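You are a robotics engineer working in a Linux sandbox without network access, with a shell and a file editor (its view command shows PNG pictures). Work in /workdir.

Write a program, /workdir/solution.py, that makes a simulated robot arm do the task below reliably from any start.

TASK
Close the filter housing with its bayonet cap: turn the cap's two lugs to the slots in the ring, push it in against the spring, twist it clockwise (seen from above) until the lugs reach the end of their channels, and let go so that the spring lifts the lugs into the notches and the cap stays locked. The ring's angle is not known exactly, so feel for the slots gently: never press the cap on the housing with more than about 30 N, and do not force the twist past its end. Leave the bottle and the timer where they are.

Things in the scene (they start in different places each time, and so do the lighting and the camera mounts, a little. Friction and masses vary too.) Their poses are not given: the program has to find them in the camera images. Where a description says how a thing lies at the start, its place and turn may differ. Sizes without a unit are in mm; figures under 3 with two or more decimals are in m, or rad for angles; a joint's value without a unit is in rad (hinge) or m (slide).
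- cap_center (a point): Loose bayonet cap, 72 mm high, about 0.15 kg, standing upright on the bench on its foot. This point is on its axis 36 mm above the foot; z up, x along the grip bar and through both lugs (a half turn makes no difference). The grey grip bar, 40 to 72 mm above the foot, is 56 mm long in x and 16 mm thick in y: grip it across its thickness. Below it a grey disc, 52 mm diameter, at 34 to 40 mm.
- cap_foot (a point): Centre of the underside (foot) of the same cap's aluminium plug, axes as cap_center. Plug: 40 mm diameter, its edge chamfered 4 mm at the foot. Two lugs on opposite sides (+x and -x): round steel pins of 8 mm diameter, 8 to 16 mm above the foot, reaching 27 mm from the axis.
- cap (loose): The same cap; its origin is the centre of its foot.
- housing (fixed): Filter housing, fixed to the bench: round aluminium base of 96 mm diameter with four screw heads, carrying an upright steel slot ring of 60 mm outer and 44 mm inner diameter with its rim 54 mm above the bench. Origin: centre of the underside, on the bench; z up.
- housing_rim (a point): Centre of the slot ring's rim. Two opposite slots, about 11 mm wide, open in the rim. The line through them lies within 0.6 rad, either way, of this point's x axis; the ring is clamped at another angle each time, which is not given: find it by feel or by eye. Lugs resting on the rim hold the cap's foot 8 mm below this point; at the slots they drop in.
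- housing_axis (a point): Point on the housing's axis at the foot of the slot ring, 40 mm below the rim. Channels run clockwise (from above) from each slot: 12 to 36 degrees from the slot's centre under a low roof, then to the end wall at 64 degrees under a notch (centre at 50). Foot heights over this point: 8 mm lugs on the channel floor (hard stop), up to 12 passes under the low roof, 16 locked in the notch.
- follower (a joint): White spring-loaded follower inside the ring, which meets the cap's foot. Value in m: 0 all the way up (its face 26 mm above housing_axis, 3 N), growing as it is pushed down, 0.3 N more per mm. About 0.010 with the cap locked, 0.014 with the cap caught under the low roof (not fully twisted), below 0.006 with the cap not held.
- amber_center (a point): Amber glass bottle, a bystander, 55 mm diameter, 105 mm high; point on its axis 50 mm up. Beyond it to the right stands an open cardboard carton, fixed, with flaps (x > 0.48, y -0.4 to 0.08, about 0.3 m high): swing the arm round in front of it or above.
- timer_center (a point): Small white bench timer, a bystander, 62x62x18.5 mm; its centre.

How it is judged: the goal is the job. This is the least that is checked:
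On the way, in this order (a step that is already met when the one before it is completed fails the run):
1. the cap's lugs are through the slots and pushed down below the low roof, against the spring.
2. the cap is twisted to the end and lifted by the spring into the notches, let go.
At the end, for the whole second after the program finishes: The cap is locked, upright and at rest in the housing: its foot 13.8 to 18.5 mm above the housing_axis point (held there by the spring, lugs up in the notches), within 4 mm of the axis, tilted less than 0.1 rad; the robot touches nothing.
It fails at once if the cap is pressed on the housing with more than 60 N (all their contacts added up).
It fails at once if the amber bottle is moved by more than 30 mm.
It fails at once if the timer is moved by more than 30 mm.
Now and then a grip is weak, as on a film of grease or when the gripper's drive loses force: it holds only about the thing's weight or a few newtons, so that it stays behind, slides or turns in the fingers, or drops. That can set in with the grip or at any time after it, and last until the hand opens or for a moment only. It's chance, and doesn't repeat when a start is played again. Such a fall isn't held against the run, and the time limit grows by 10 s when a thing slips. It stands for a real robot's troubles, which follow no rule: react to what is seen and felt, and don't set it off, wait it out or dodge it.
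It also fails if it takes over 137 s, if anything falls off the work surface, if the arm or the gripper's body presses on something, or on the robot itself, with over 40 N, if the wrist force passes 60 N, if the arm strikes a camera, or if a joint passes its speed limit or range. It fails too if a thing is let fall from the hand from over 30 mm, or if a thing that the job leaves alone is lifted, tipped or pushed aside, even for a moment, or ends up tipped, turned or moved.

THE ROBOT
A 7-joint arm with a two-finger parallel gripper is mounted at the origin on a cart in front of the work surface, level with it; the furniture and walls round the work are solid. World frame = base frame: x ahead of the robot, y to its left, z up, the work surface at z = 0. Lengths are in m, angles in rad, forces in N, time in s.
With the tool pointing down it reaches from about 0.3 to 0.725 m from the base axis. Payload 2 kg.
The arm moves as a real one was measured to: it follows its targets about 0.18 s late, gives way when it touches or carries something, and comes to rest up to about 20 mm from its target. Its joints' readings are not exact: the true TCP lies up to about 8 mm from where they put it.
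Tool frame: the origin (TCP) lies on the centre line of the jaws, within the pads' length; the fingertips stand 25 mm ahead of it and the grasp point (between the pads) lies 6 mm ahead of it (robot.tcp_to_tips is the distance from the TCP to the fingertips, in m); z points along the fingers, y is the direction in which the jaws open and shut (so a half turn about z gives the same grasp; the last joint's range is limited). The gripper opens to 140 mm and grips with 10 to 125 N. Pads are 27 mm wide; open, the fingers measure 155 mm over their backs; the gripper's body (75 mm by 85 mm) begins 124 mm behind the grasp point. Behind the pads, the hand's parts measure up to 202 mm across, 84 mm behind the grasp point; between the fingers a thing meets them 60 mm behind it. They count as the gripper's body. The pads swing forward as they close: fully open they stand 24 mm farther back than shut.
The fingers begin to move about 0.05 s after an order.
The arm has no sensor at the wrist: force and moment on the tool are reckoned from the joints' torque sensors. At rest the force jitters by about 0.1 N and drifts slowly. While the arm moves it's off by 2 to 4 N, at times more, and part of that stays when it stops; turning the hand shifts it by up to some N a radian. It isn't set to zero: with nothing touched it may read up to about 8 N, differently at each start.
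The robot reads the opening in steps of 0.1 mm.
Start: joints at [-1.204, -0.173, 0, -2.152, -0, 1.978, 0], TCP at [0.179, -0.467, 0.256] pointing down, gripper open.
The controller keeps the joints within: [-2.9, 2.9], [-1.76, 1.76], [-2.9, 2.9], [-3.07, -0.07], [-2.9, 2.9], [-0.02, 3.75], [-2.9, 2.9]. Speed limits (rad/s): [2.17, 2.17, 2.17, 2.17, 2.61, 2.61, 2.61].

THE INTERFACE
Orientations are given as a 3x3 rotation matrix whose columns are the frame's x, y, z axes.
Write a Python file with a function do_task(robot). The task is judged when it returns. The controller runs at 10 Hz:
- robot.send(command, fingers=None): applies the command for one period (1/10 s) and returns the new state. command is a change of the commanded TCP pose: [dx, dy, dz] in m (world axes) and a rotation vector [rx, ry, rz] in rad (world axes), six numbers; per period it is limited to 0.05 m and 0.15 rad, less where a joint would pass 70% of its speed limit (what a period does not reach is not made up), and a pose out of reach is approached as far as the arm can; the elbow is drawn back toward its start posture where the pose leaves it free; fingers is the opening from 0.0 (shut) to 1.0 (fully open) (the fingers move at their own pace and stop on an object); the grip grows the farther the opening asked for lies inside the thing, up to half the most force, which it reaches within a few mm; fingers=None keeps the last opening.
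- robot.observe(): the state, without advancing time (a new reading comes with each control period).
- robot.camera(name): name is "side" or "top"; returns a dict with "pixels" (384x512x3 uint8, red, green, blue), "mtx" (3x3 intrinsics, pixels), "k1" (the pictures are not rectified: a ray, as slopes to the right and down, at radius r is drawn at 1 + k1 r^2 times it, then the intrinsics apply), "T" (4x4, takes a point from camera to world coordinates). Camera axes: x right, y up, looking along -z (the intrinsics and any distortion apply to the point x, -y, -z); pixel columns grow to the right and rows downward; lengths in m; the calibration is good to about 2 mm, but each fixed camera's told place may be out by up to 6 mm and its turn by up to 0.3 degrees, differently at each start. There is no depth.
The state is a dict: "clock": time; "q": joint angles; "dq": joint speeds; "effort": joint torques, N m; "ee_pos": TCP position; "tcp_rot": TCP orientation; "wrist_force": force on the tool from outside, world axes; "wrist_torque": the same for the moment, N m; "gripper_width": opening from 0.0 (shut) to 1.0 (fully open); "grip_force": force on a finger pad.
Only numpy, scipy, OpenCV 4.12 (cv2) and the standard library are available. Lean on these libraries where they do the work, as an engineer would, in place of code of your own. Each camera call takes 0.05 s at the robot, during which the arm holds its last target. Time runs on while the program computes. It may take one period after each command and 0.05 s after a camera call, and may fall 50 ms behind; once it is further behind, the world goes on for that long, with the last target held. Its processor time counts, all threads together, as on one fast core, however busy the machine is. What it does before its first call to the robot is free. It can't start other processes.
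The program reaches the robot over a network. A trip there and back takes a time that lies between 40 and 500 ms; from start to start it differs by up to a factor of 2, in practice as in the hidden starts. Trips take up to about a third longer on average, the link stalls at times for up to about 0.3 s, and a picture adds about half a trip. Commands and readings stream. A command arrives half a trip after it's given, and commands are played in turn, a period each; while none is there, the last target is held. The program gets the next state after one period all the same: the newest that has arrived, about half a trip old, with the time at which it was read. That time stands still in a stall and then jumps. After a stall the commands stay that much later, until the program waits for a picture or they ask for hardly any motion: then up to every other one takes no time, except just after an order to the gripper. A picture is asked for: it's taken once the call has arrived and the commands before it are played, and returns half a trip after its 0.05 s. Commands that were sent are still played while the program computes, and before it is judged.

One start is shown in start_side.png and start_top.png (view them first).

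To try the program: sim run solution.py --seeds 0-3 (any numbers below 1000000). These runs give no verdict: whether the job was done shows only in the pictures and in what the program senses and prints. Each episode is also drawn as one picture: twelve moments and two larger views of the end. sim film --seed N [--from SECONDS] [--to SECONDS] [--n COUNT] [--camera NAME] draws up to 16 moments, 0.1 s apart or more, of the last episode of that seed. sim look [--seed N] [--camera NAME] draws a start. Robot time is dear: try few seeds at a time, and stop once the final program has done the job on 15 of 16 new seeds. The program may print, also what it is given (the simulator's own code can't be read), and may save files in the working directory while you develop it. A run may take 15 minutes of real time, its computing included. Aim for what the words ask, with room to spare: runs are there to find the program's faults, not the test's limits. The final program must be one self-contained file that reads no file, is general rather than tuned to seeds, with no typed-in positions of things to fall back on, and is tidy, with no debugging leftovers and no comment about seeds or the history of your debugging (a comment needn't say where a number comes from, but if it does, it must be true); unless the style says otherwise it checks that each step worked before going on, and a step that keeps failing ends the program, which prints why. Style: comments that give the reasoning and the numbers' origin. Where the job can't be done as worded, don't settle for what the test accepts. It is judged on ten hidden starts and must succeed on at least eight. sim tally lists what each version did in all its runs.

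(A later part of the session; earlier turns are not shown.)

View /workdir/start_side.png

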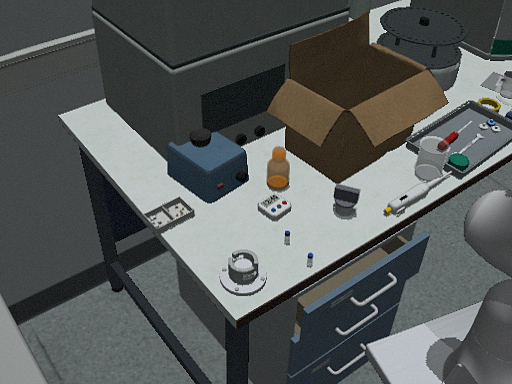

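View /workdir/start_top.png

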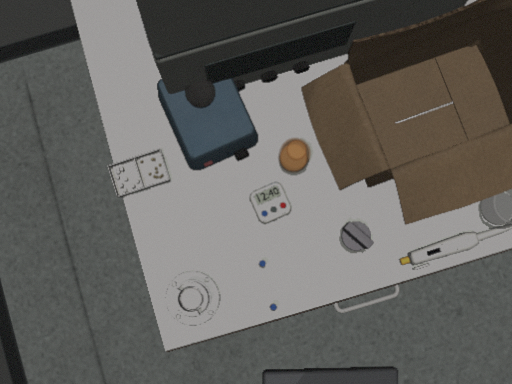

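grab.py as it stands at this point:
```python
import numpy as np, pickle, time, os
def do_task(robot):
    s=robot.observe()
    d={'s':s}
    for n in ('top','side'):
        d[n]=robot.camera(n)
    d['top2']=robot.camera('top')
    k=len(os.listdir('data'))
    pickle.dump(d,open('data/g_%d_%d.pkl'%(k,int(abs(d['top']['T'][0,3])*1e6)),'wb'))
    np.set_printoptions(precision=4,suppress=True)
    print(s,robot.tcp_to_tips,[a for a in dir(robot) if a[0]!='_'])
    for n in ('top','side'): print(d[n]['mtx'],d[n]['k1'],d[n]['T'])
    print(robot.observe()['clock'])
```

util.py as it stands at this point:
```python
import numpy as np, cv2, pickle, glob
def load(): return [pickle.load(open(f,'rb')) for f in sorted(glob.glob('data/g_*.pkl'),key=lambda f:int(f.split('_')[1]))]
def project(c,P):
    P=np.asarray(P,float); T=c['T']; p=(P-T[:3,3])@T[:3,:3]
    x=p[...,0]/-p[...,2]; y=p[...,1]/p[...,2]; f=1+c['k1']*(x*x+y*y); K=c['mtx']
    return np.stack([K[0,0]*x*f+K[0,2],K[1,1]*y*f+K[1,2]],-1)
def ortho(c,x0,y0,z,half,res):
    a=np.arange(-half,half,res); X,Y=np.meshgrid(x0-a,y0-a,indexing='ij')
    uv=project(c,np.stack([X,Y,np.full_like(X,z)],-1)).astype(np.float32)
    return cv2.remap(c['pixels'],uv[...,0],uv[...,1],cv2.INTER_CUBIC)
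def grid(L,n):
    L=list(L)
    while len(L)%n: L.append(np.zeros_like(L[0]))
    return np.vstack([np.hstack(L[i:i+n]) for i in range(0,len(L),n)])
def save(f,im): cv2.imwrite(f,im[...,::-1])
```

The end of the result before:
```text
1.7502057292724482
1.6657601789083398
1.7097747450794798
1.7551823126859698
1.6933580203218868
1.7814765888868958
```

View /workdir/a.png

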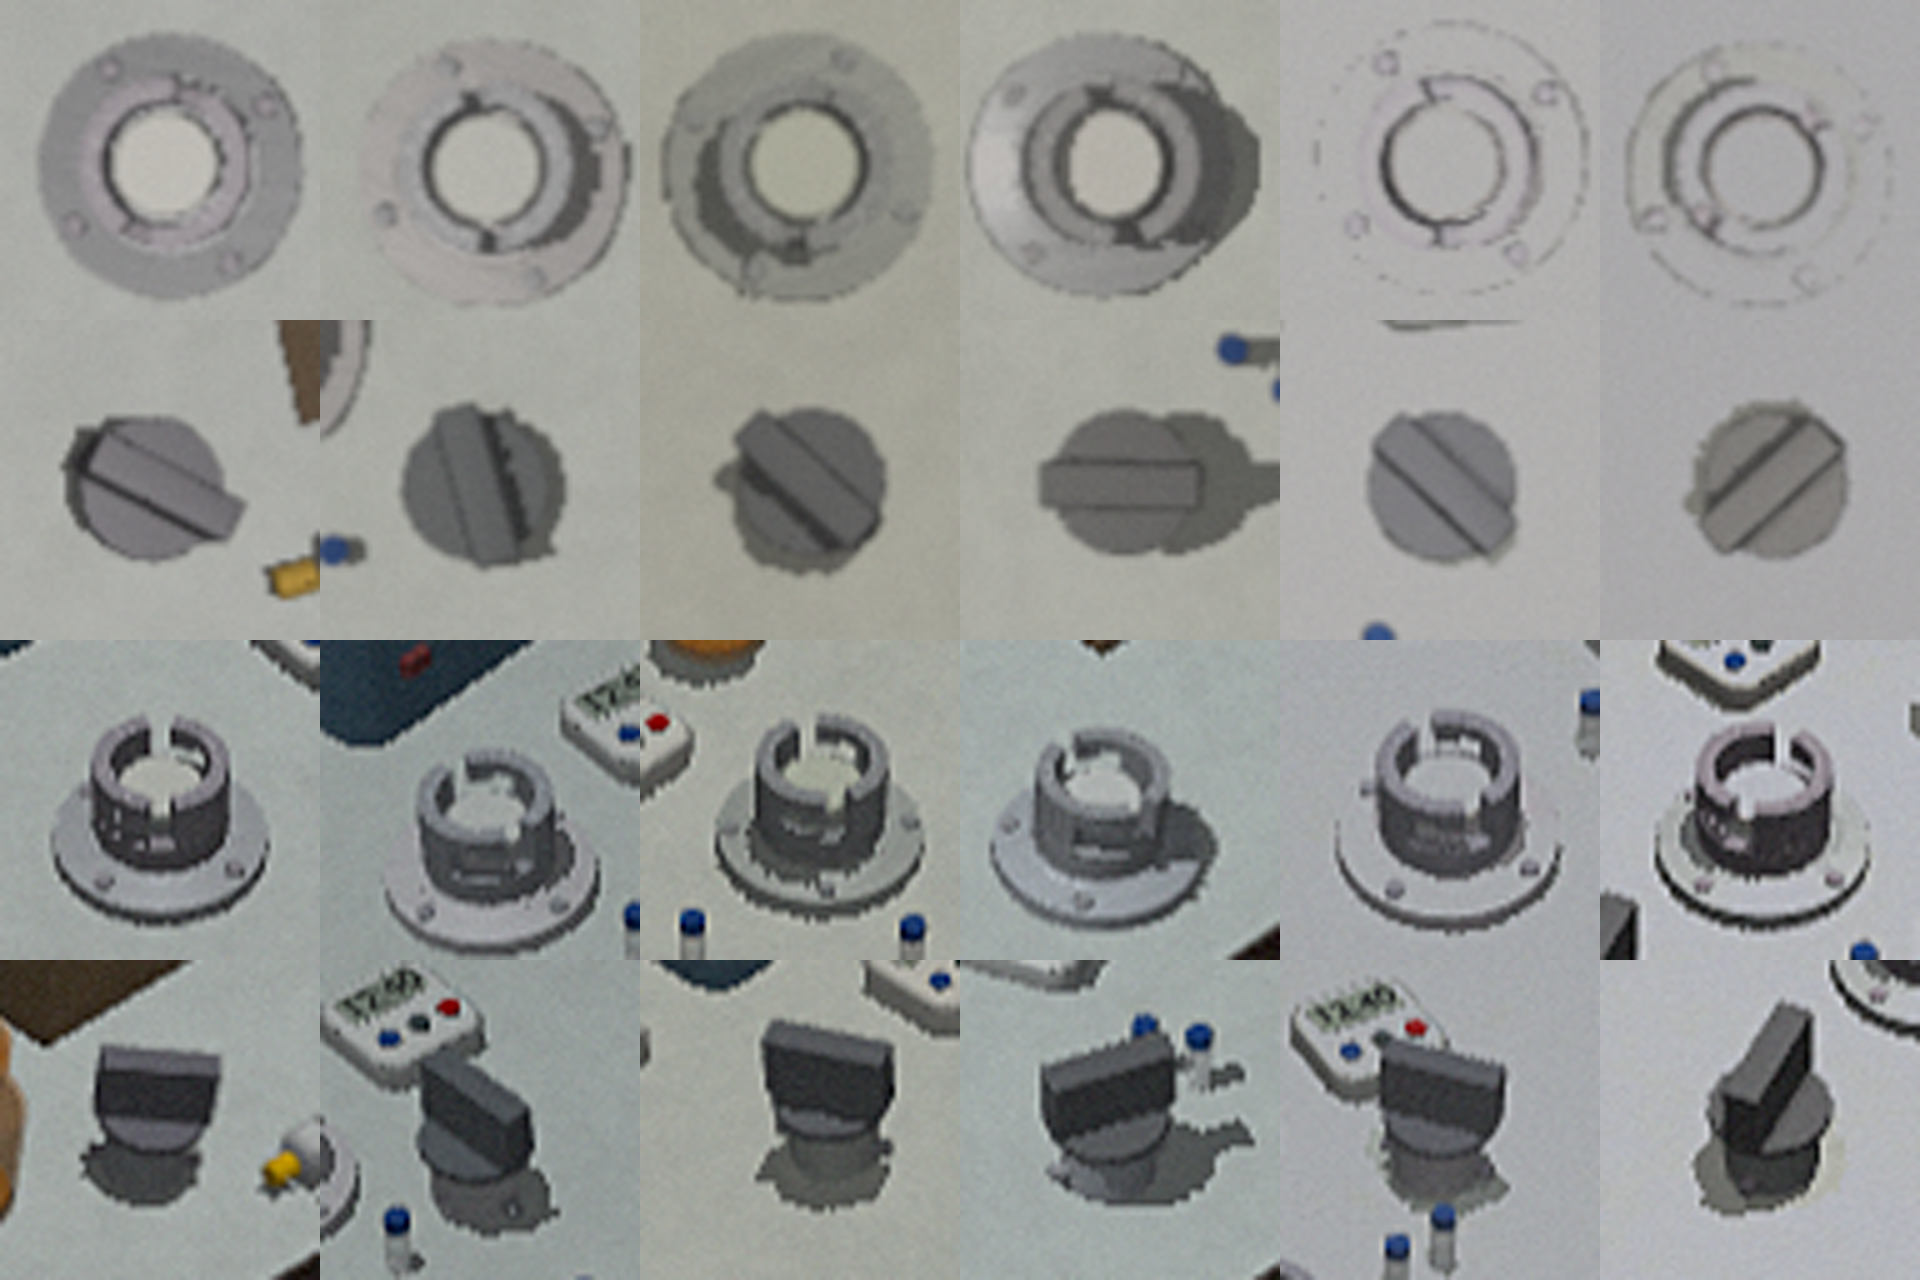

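```bash
cd /workdir; cat > grab.py <<'E'
import numpy as np, pickle, time, os
def do_task(robot):
    d={'s':robot.observe()}
    for n in ('top','side'):
        d[n]=robot.camera(n)
    k=int(abs(d['top']['T'][0,3])*1e6)
    pickle.dump(d,open('data/n_%d.pkl'%k,'wb'))
    print('ID',k)
E
sim run grab.py --seeds 6-29 > o.txt; python3 - <<'E'
import re,os,glob
t=open('o.txt').read()
for s,k in re.findall(r'seed (\d+):.*?ID (\d+)',t,re.S): os.rename(f'data/n_{k}.pkl',f'data/g_{s}_x.pkl')
for a,s in (('0_455807',3),('1_454508',0),('2_454285',1),('3_440557',2),('4_456475',4),('5_430894',5)): os.rename(f'data/g_{a}.pkl',f'data/g_{s}_x.pkl')
from util import *
D=load()
save('a.png',grid([ortho(d['top'],.5,.17,0,.27,.0017) for d in D],6))
save('b.png',grid([d['side']['pixels'][90:330,130:450] for d in D],6))
E
```

View /workdir/a.png

View /workdir/b.png

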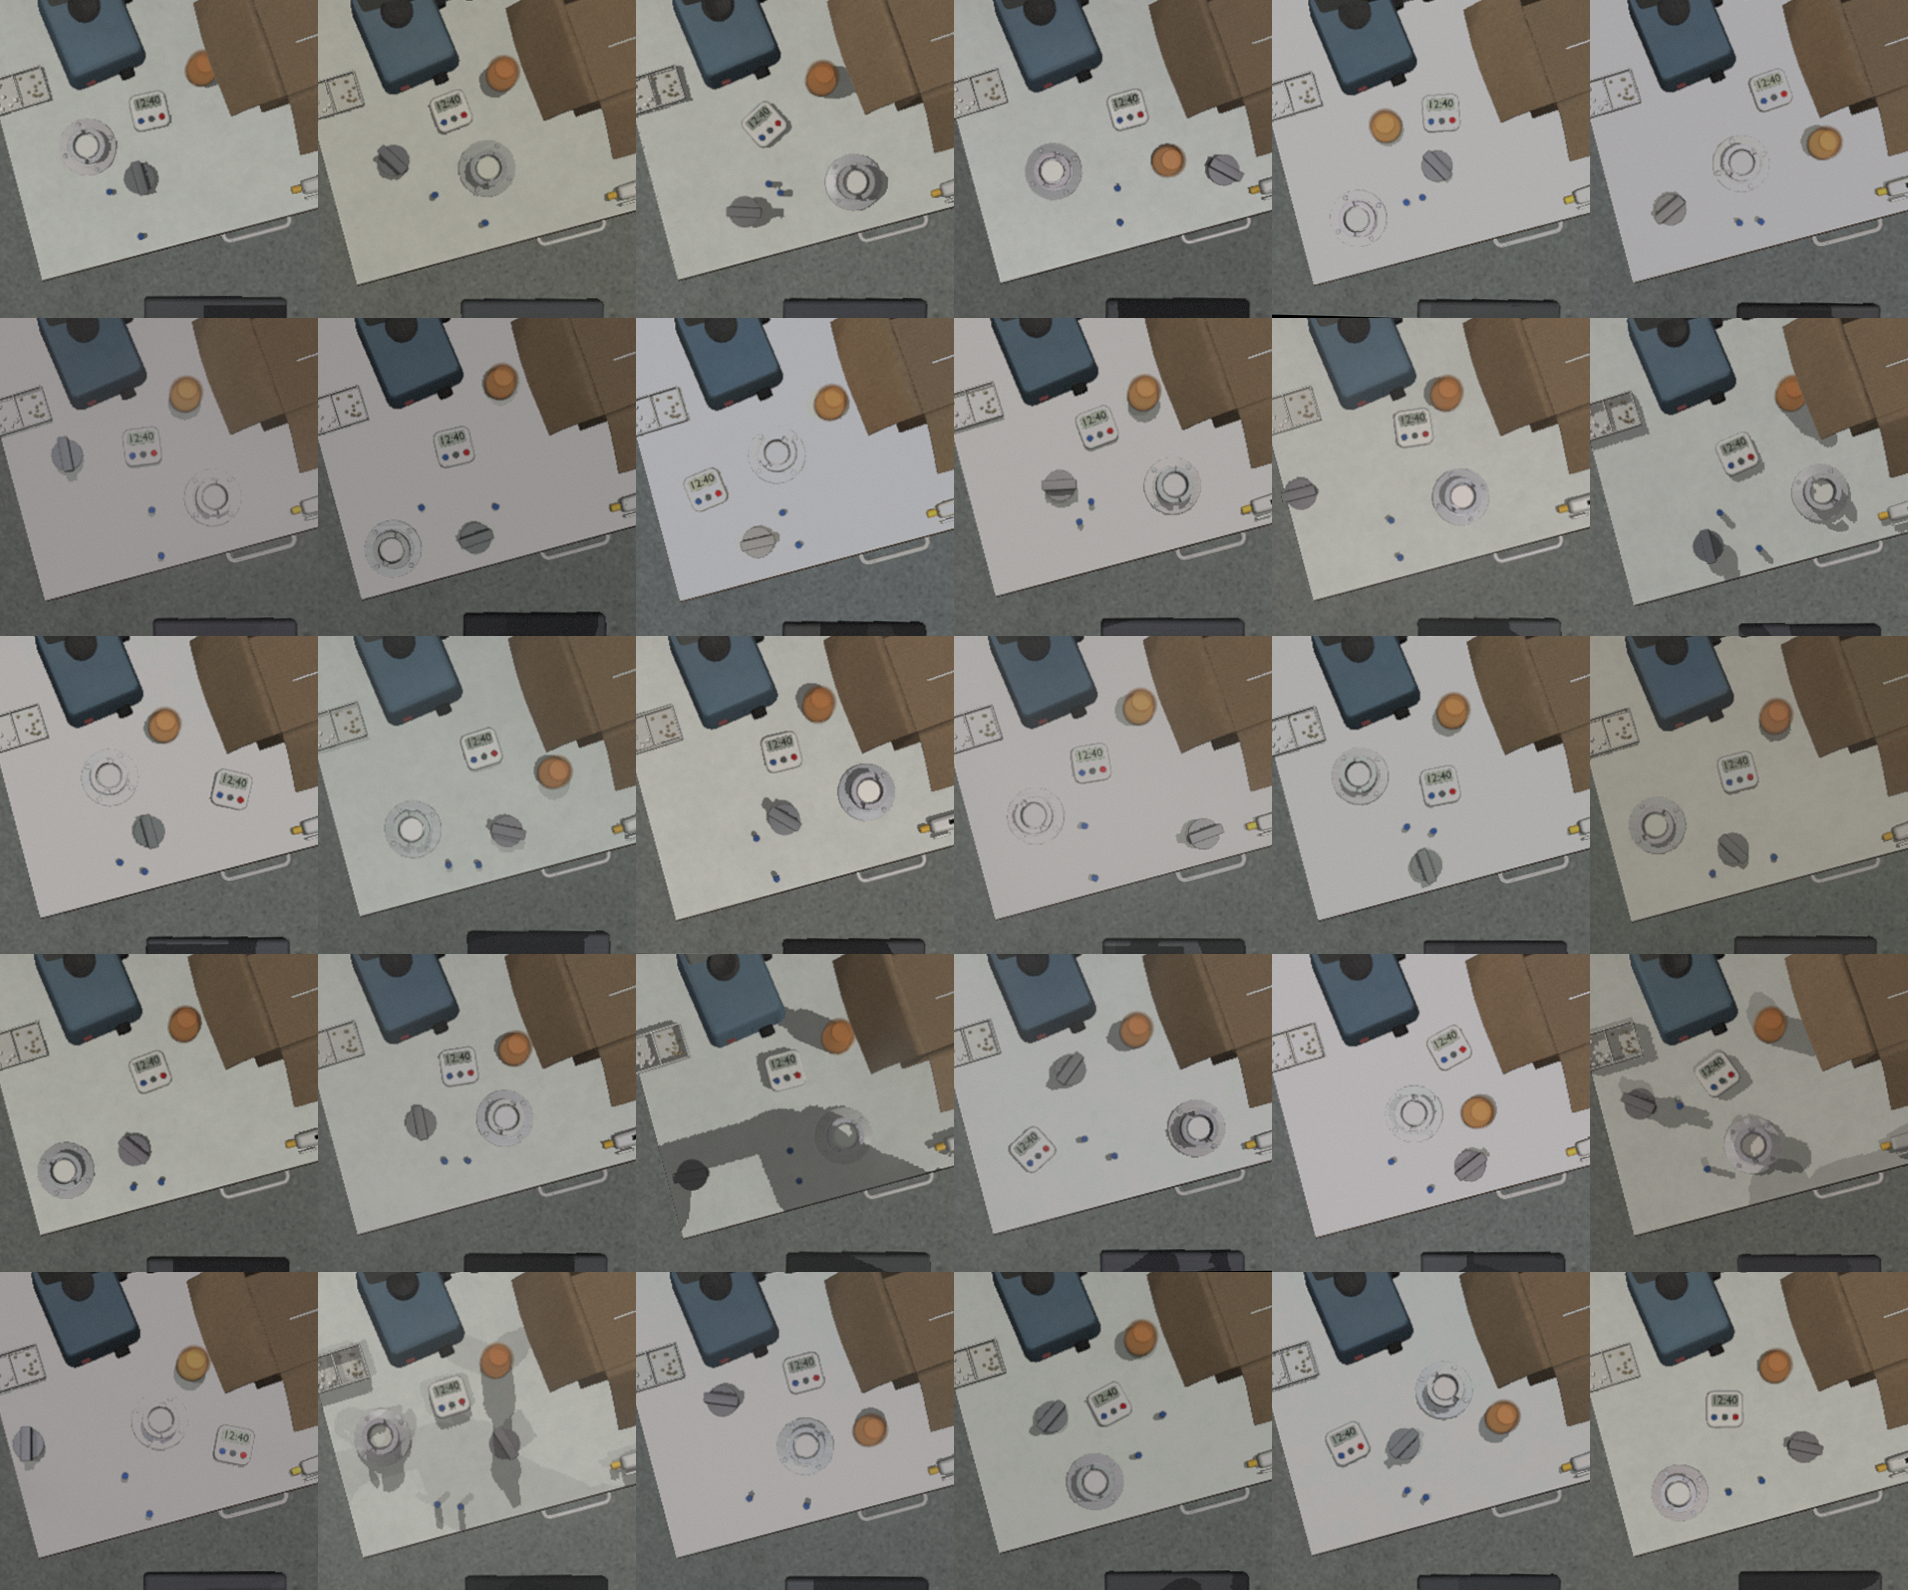

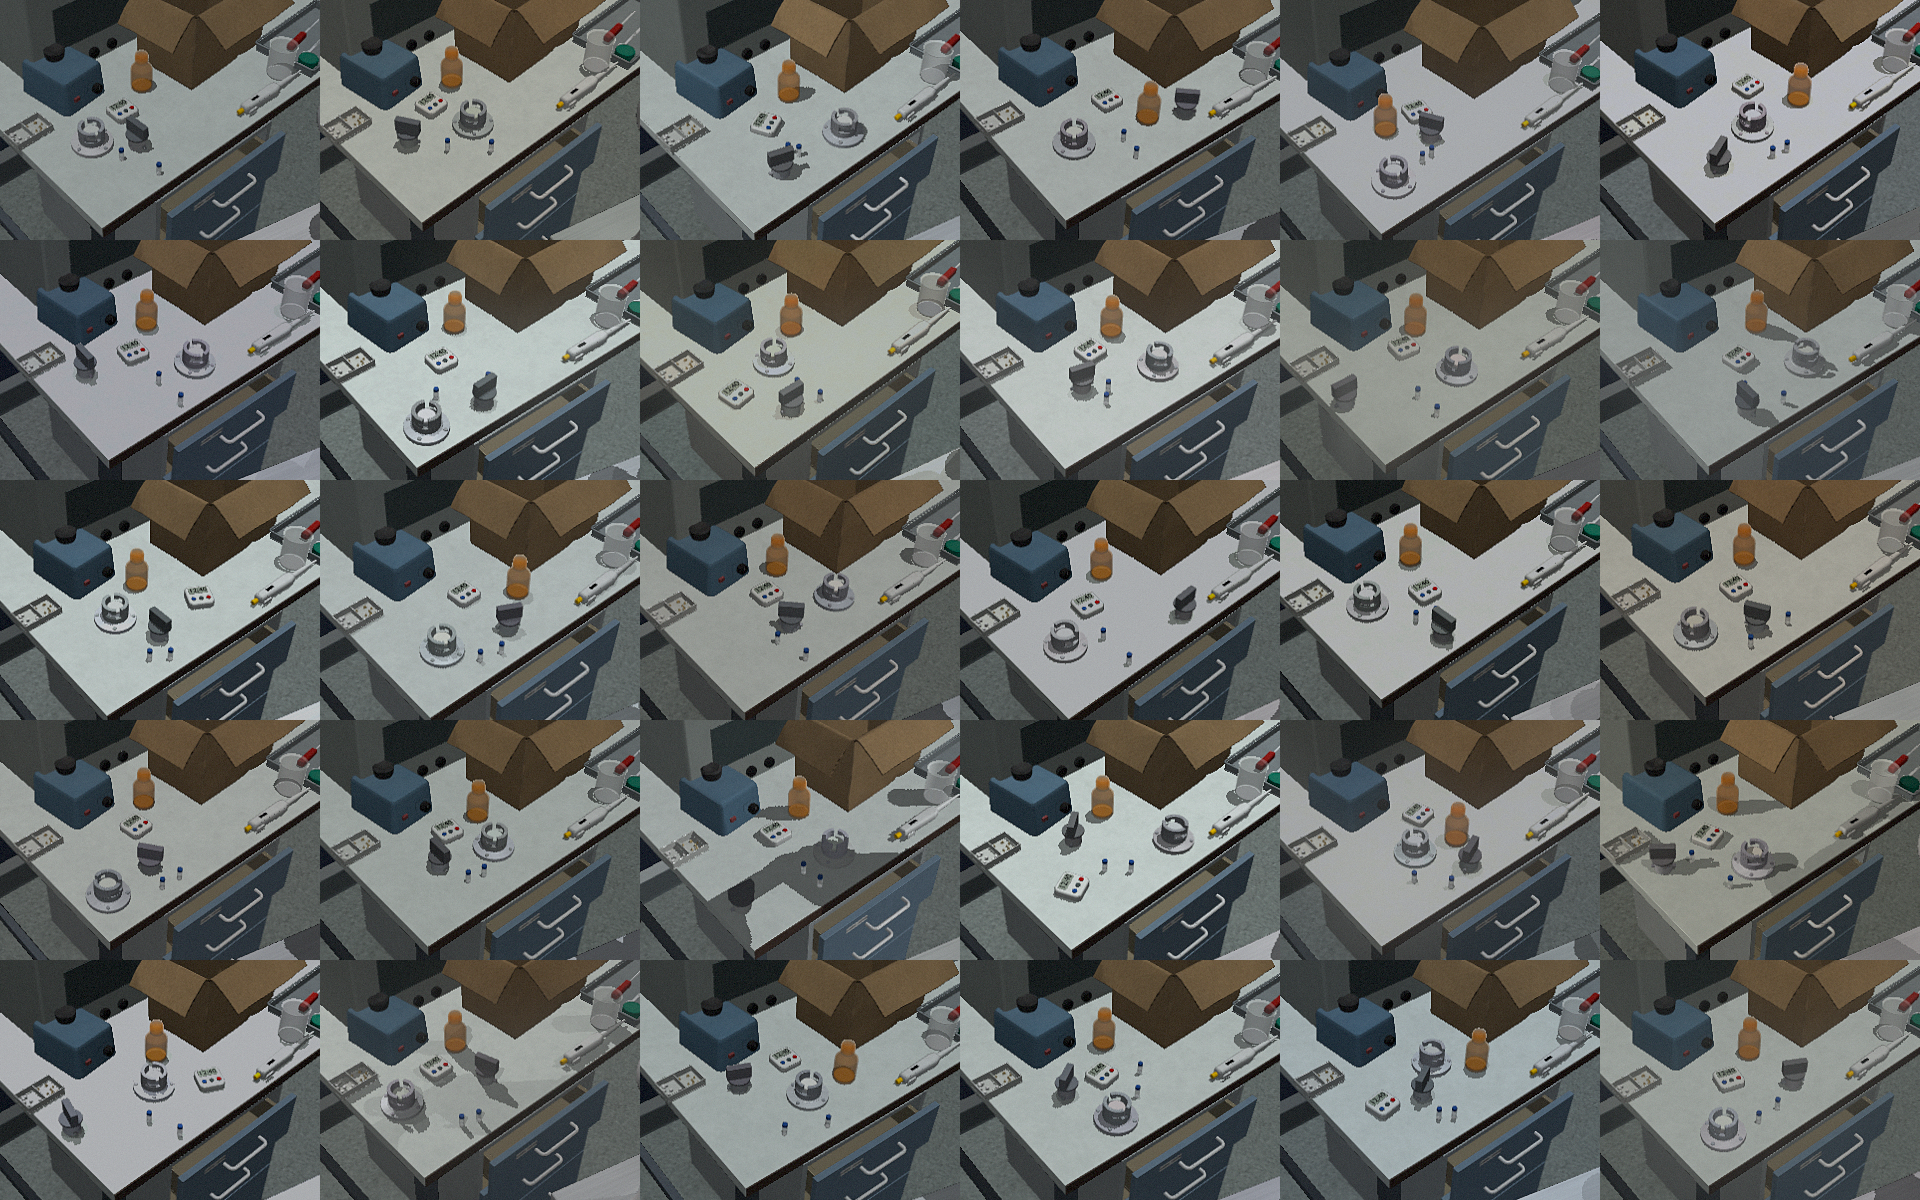

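```bash
cd /workdir; cat > vis.py <<'E'
import cv2
import numpy as np
from scipy.spatial.transform import Rotation

MM = 1e-3
DEG = np.pi / 180
UP = np.array([0.0, 0.0, 1.0])


def rot_z(angle):
    c, s = np.cos(angle), np.sin(angle)
    return np.array([[c, -s, 0], [s, c, 0], [0, 0, 1.0]])


def span(half, step):
    """Values from -half to half, with zero among them."""
    n = int(round(half / step))
    return np.arange(-n, n + 1) * step


# ---------------------------------------------------------------------------
# Edge models of the parts, in mm. An edge is a row: point (3), tangent (3).
# ---------------------------------------------------------------------------

EDGE_STEP = 2.0  # about one pixel in either camera


def line(a, b):
    a, b = np.array(a, float), np.array(b, float)
    length = np.linalg.norm(b - a)
    n = max(int(length / EDGE_STEP), 1)
    points = a + np.outer((np.arange(n) + 0.5) / n, b - a)
    return np.hstack([points, np.tile((b - a) / length, (n, 1))])


def circle(radius, z):
    a = np.linspace(0, 2 * np.pi, int(2 * np.pi * radius / EDGE_STEP), endpoint=False)
    c, s, zero = np.cos(a), np.sin(a), np.zeros_like(a)
    return np.column_stack([radius * c, radius * s, zero + z, -s, c, zero])


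def flanks(radius, z0, z1, eye):
    """The two outlines of an upright cylinder seen from direction `eye`."""
    x, y = radius * np.array([-eye[1], eye[0]]) / (np.hypot(*eye[:2]) + 1e-9)
    return np.vstack([line((s * x, s * y, z0), (s * x, s * y, z1)) for s in (-1, 1)])


def box(lo, hi):
    xs, ys, zs = zip(lo, hi)
    return np.vstack([line((xs[0], y, z), (xs[1], y, z)) for y in ys for z in zs]
                     + [line((x, ys[0], z), (x, ys[1], z)) for x in xs for z in zs]
                     + [line((x, y, zs[0]), (x, y, zs[1])) for x in xs for y in ys])


def in_box(p, lo, hi):
    return np.all((p > lo) & (p < hi), axis=-1)


def in_cylinder(p, radius, z0, z1):
    return (p[..., 0] ** 2 + p[..., 1] ** 2 < radius ** 2) & (p[..., 2] > z0) & (p[..., 2] < z1)


class CapModel:
    BAR = (-28, -8, 40), (28, 8, 72)

    def edges(self, eye):
        return np.vstack([box(*self.BAR), circle(26, 40), circle(26, 34),
                          flanks(20, 4, 34, eye), circle(20, 4)])

    def solid(self, p):
        return in_box(p, *self.BAR) | in_cylinder(p, 26, 34, 40) | in_cylinder(p, 20, 0, 34)


class HousingModel:
    BASE=8
    FOL=20
    def edges(self, eye):
        return np.vstack([circle(48, 0), circle(48, self.BASE), circle(30, self.BASE), circle(30, 54), circle(22, 54),
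                          circle(self.FOL, 40), flanks(30, 14, 54, eye)])

    def solid(self, p):
        return in_cylinder(p, 48, 0, self.BASE) | (in_cylinder(p, 30, 0, 54) & ~in_cylinder(p, 22, 40, 55))


class SlotModel(HousingModel):
    def edges(self, eye):
        out = []
        for s in (-1, 1):
            for y in (-5.5, 5.5):
                out += [line((s * 21.3, y, 54), (s * 29.5, y, 54)),
                        line((s * 21.3, y, 42), (s * 21.3, y, 54)),
                        line((s * 29.5, y, 42), (s * 29.5, y, 54))]
        return np.vstack(out)

    def solid(self, p):
        return super().solid(p) & ~in_box(p, (-31, -5.5, 40), (31, 5.5, 55))


class View:
    """One picture, reduced to the direction and relative strength of its edges."""

    def __init__(self, shot):
        self.mtx, self.k1, self.pose = shot["mtx"], shot["k1"], np.asarray(shot["T"])
        self.pixels = shot["pixels"]
        grey = np.log(self.pixels.astype(np.float32).mean(axis=2) + 20)
        grey = cv2.GaussianBlur(grey, (0, 0), 0.6)
        gx, gy = (cv2.Scharr(grey, cv2.CV_32F, *d) / 32 for d in ((1, 0), (0, 1)))
        size = np.hypot(gx, gy) + 1e-6
        weight = 1 / (size * (cv2.GaussianBlur(size, (0, 0), 2.0) + 0.015))
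        self.field = cv2.merge([(gx * gx - gy * gy) * weight, 2 * gx * gy * weight])

    def project(self, points):
        p = (points - self.pose[:3, 3]) @ self.pose[:3, :3]
        slopes = np.stack([-p[..., 0], p[..., 1]], axis=-1) / p[..., 2:]
        slopes *= 1 + self.k1 * np.sum(slopes ** 2, axis=-1, keepdims=True)
        return slopes * np.diag(self.mtx)[:2] + self.mtx[:2, 2]

    def outline(self, model, pos, rot):
        eye = rot.T @ (self.pose[:3, 3] - pos - 40 * MM * rot[:, 2])
        eye /= np.linalg.norm(eye)
        edges = model.edges(eye)
        edges = edges[np.abs(edges[:, 3:] @ eye) < 0.9]
        rays = edges[:, None, :3] + np.arange(1.5, 90, 2.5)[:, None] * eye
        edges = edges[~model.solid(rays).any(axis=1)]
        points = pos + edges[:, :3] @ rot.T * MM
        uv = self.project(points)
        along = self.project(points + edges[:, 3:] @ rot.T * MM) - uv
        twice = 2 * np.arctan2(along[:, 0], -along[:, 1])
        return uv, np.column_stack([np.cos(twice), np.sin(twice)])

    def scores(self, model, pos, rot, shifts):
        uv, normals = self.outline(model, pos, rot)
        middle = pos + 40 * MM * rot[:, 2]
        moved = self.project(middle + shifts) - self.project(middle)
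        at = uv.astype(np.float32) + moved[:, None].astype(np.float32)
        seen = cv2.remap(self.field, at, None, cv2.INTER_LINEAR)
        return seen.reshape(len(shifts), -1) @ normals.ravel().astype(np.float32) / len(uv)

    def search(self, model, pos, yaws, reach, step):
        grid = span(reach, step)
        shifts = np.stack(np.meshgrid(grid, grid, [0.0]), axis=-1).reshape(-1, 3)
        table = np.array([self.scores(model, pos, rot_z(yaw), shifts) for yaw in yaws])
        i, j = np.unravel_index(table.argmax(), table.shape)
        return table[i, j], pos + shifts[j], yaws[i]

    def fit(self, model, pos, yaws, reach):
        _, pos, yaw = self.search(model, pos, yaws, reach, 1.5 * MM)
        yaws = yaw + span(5 * DEG, DEG) if len(yaws) > 1 else yaws
        return self.search(model, pos, yaws, 1.5 * MM, 0.3 * MM)


def locate(top, side, model, yaws):
    tile = 0.1
    found = [top.search(model, np.array([x, y, 0]), yaws, tile / 2, 2 * MM)
             for x in np.arange(0.33, 0.7, tile) for y in np.arange(-0.07, 0.5, tile)]
    found.sort(key=lambda f: -f[0])
    pairs = []
    for _, pos, yaw in found[:5]:
        near = yaw + span(8 * DEG, 4 * DEG) if len(yaws) > 1 else yaws
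        a = top.fit(model, pos, near, 3 * MM)
        b = side.fit(model, a[1], near, 24 * MM)
        pairs.append((a, b))
    pairs.sort(key=lambda p: -p[0][0] - p[1][0])
    return pairs
E
cat > tv.py <<'E'
from vis import *
from util import load,grid,save
import time,pickle
np.set_printoptions(precision=1,suppress=True)
def draw(v,items,f=4):
    c=v.project(items[0][1]+[0,0,.03]).astype(int)-30
    im=cv2.resize(v.pixels[c[1]:c[1]+60,c[0]:c[0]+60],None,fx=f,fy=f,interpolation=cv2.INTER_CUBIC)
    for k,(m,p,y) in enumerate(items):
        for u in v.outline(m,p,rot_z(y))[0]:
            cv2.circle(im,tuple(np.round((u-c+.5)*f-.5).astype(int).tolist()),k,[(255,0,0),(0,255,0)][k],-1)
    return im
if __name__=='__main__':
  L=[];R=[]
  for i,d in enumerate(load()):
    t=time.process_time();T,S=View(d['top']),View(d['side'])
    H=locate(T,S,HousingModel(),[0]);C=locate(T,S,CapModel(),np.arange(0,180,7.5)*DEG)
    h,c=H[0],C[0]
    ys=np.arange(-90,90,1.5)*DEG
    s1=np.array([S.scores(SlotModel(),h[1][1],rot_z(y),np.zeros((1,3)))[0] for y in ys]);s2=np.array([T.scores(SlotModel(),h[0][1],rot_z(y),np.zeros((1,3)))[0] for y in ys])
    y=ys[s1.argmax()]
    print(i,'%.1fs'%(time.process_time()-t),'H %.2f %.2f (%.2f)'%(h[0][0],h[1][0],H[1][0][0]+H[1][1][0]),h[0][1][:2]*1e3,(h[1][1]-h[0][1])[:2]*1e3,'C %.2f %.2f (%.2f)'%(c[0][0],c[1][0],C[1][0][0]+C[1][1][0]),c[0][1][:2]*1e3,(c[1][1]-c[0][1])[:2]*1e3,'%.0f %.0f'%(c[0][2]/DEG,c[1][2]/DEG),'slot %.0f %.2f (%.2f) top %.0f %.2f'%(y/DEG,s1.max(),s1[abs(ys-y)>.15].max(),ys[s2.argmax()]/DEG,s2.max()))
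    L+=[draw(T,[(HousingModel(),h[0][1],0)]),draw(S,[(HousingModel(),h[1][1],0),(SlotModel(),h[1][1],y)]),draw(T,[(CapModel(),*c[0][1:])]),draw(S,[(CapModel(),*c[1][1:])])]
    R.append((h,c,y))
  pickle.dump(R,open('fits.pkl','wb'))
  save('a.png',grid(L[:56],8));save('b.png',grid(L[56:120],8))
E
OMP_NUM_THREADS=1 OPENBLAS_NUM_THREADS=1 python3 tv.py
```

View /workdir/b.png

```text
0 7.2s H 0.70 0.80 (1.32) [520.3 288.8] [-14.1   7.5] C 0.95 1.08 (0.98) [466.8 204.9] [-14.4   6.3] 16 13 slot 72 0.43 (0.34) top 16 0.08
1 6.9s H 0.82 0.95 (1.77) [483.6 154.6] [  3.  -11.7] C 0.90 1.02 (1.26) [497.4 308.3] [ 1.2 -9. ] 47 44 slot 60 0.50 (0.41) top 15 -0.00
2 6.8s H 0.83 0.87 (1.54) [460.6  73.5] [1.8 5.1] C 0.85 1.08 (1.20) [412.9 255.7] [-1.8  6. ] 89 88 slot 60 0.31 (0.30) top 9 0.28
3 7.1s H 0.88 0.96 (1.84) [478.6 270.6] [4.8 2.4] C 1.01 1.08 (2.09) [480.9 -12.6] [3.9 2.7] 61 62 slot 69 0.35 (0.29) top -26 0.23
4 7.2s H 0.59 0.90 (1.14) [398.5 291.1] [2.1 0.3] C 1.17 0.94 (1.02) [486.8 162.3] [0.6 0. ] 45 48 slot 66 0.49 (0.44) top 7 0.15
5 7.0s H 0.57 0.91 (1.48) [489.9 184.2] [ 4.5 -0.9] C 0.96 1.26 (1.15) [414.  299.7] [0.  2.4] 131 133 slot 64 0.41 (0.28) top -60 -0.12
6 7.2s H 0.59 0.92 (1.50) [467.2  82.1] [3.  0.6] C 0.96 1.17 (1.18) [534.  322.3] [5.7 4.2] 13 10 slot 58 0.36 (0.26) top 7 0.09
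7 7.2s H 0.71 0.98 (1.68) [381.2 313.4] [-3.9  3.6] C 1.09 1.05 (2.14) [400.3 175.5] [-4.5  3. ] 109 111 slot 69 0.41 (0.31) top -10 -0.17
8 6.8s H 0.59 0.80 (0.86) [537.7 198.3] [ 1.8 -4.8] C 0.85 1.04 (1.21) [388.3 233.7] [ 3.  -7.8] 102 104 slot 58 0.21 (0.19) top -36 0.15
9 6.6s H 0.71 0.95 (1.66) [482.7  69.2] [-11.1  11.7] C 1.02 1.01 (1.68) [485.7 258.8] [-17.1   9.6] 92 94 slot 58 0.48 (0.42) top 7 -0.05
10 6.8s H 0.75 0.83 (1.18) [466.6 122. ] [-2.1  4.5] C 0.99 1.02 (1.94) [471.4 386.6] [-4.2  6. ] 98 106 slot 58 0.45 (0.35) top -27 0.01
11 7.0s H 0.78 0.76 (1.53) [474.9  52. ] [18.   0.9] C 1.10 1.15 (2.25) [384.2 240. ] [17.4  1.8] 13 13 slot 50 0.44 (0.27) top 46 0.39
12 6.9s H 0.57 0.90 (0.87) [528.8 256.9] [ 0.3 -1.5] C 1.09 1.27 (1.17) [438.3 190.1] [-0.9 -1.5] 17 15 slot 68 0.47 (0.30) top 52 -0.21
13 6.9s H 0.61 0.86 (1.47) [445.2 279.6] [-10.8  -3.6] C 0.94 1.04 (1.03) [441.4 122.8] [-11.4  -3.9] 78 81 slot 68 0.40 (0.32) top 0 -0.25
14 7.1s H 0.83 0.87 (0.86) [506.   51.2] [ 2.4 -5.1] C 0.95 1.19 (1.09) [457.1 189.1] [ 3.3 -3.6] 60 59 slot 52 0.43 (0.35) top -26 0.27
15 7.0s H 0.59 0.92 (0.79) [466.9 300. ] [-7.2  0.9] C 0.93 1.15 (1.12) [433.4  20. ] [-6.3  3.3] 110 112 slot 66 0.33 (0.28) top 32 0.13
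16 6.8s H 0.75 0.96 (1.44) [530.3 291.1] [10.8  0.6] C 0.96 1.15 (2.11) [383.2 178.2] [6.6 1.8] 19 17 slot 69 0.41 (0.32) top 6 -0.28
17 6.8s H 0.75 0.95 (0.82) [448.6 324.6] [ 4.2 -6.6] C 0.98 1.06 (1.04) [410.6 198.3] [ 4.2 -7.2] 40 46 slot 72 0.37 (0.32) top -38 0.26
18 6.9s H 0.94 0.99 (0.76) [403.4 326.8] [-3.9  1.2] C 0.94 1.12 (1.06) [438.  210.6] [-6.3  2.4] 50 54 slot 56 0.58 (0.39) top 52 0.15
19 6.8s H 0.77 0.86 (0.83) [490.6 124.6] [ 3.  -4.5] C 1.06 1.03 (2.09) [482.  264.3] [ 0.6 -3.3] 19 10 slot 57 0.37 (0.30) top -26 0.24
20 7.0s H 0.64 0.58 (0.66) [461.7  88.8] [9.3 4.5] C 1.05 0.91 (0.92) [398. 342.] [6.6 4.8] 102 105 slot 60 0.83 (0.74) top -32 0.13
21 7.0s H 0.78 0.94 (1.72) [474.3  31.5] [-17.1  -3. ] C 0.97 1.15 (1.10) [569.7 242. ] [-18.9  -3.3] 142 143 slot 54 0.49 (0.42) top 27 -0.01
22 7.2s H 0.53 0.85 (0.83) [496.  200.7] [0.9 0.6] C 0.99 0.97 (1.21) [413.2 107.4] [-4.8  2.7] 128 130 slot 64 0.40 (0.28) top -6 -0.01
23 7.1s H 0.66 0.75 (0.66) [446.3 164.8] [-4.2  3.9] C 0.99 1.07 (1.04) [513.1 352. ] [-6.   4.5] 68 68 slot 60 0.46 (0.39) top 7 0.52
24 6.8s H 0.57 0.83 (1.09) [519.5 168.1] [  6.  -11.1] C 0.97 1.09 (2.06) [477.7 388.3] [  6.3 -11.7] 0 0 slot 62 0.29 (0.22) top -7 -0.12
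25 6.9s H 0.62 0.79 (1.23) [488.8 329.4] [6.6 6.3] C 0.87 0.95 (1.82) [477.6 126.3] [2.4 4.8] 34 30 slot 70 0.25 (0.19) top -28 0.01
26 7.0s H 0.58 0.90 (1.47) [472.2 154.6] [ 6.  -4.2] C 1.02 1.13 (1.36) [548.  290.9] [ 3.  -1.2] 82 80 slot 63 0.42 (0.31) top -64 -0.23
27 7.1s H 0.84 0.95 (0.88) [414.8 202.1] [-10.2   2.7] C 0.92 1.16 (1.92) [520.6 272. ] [-9.   4.2] 139 139 slot 63 0.41 (0.33) top 16 0.21
28 6.9s H 0.66 0.73 (1.14) [567.  149.4] [-3.  -1.2] C 0.88 1.01 (1.88) [475.5 214.9] [-3.6  0.9] 138 136 slot 42 0.40 (0.37) top 45 0.07
29 7.0s H 0.75 0.86 (1.48) [396.  286.8] [-2.1  5.7] C 1.02 1.01 (2.03) [472.9  82.1] [-6.6  4.2] 72 80 slot 64 0.34 (0.28) top -30 -0.16
```

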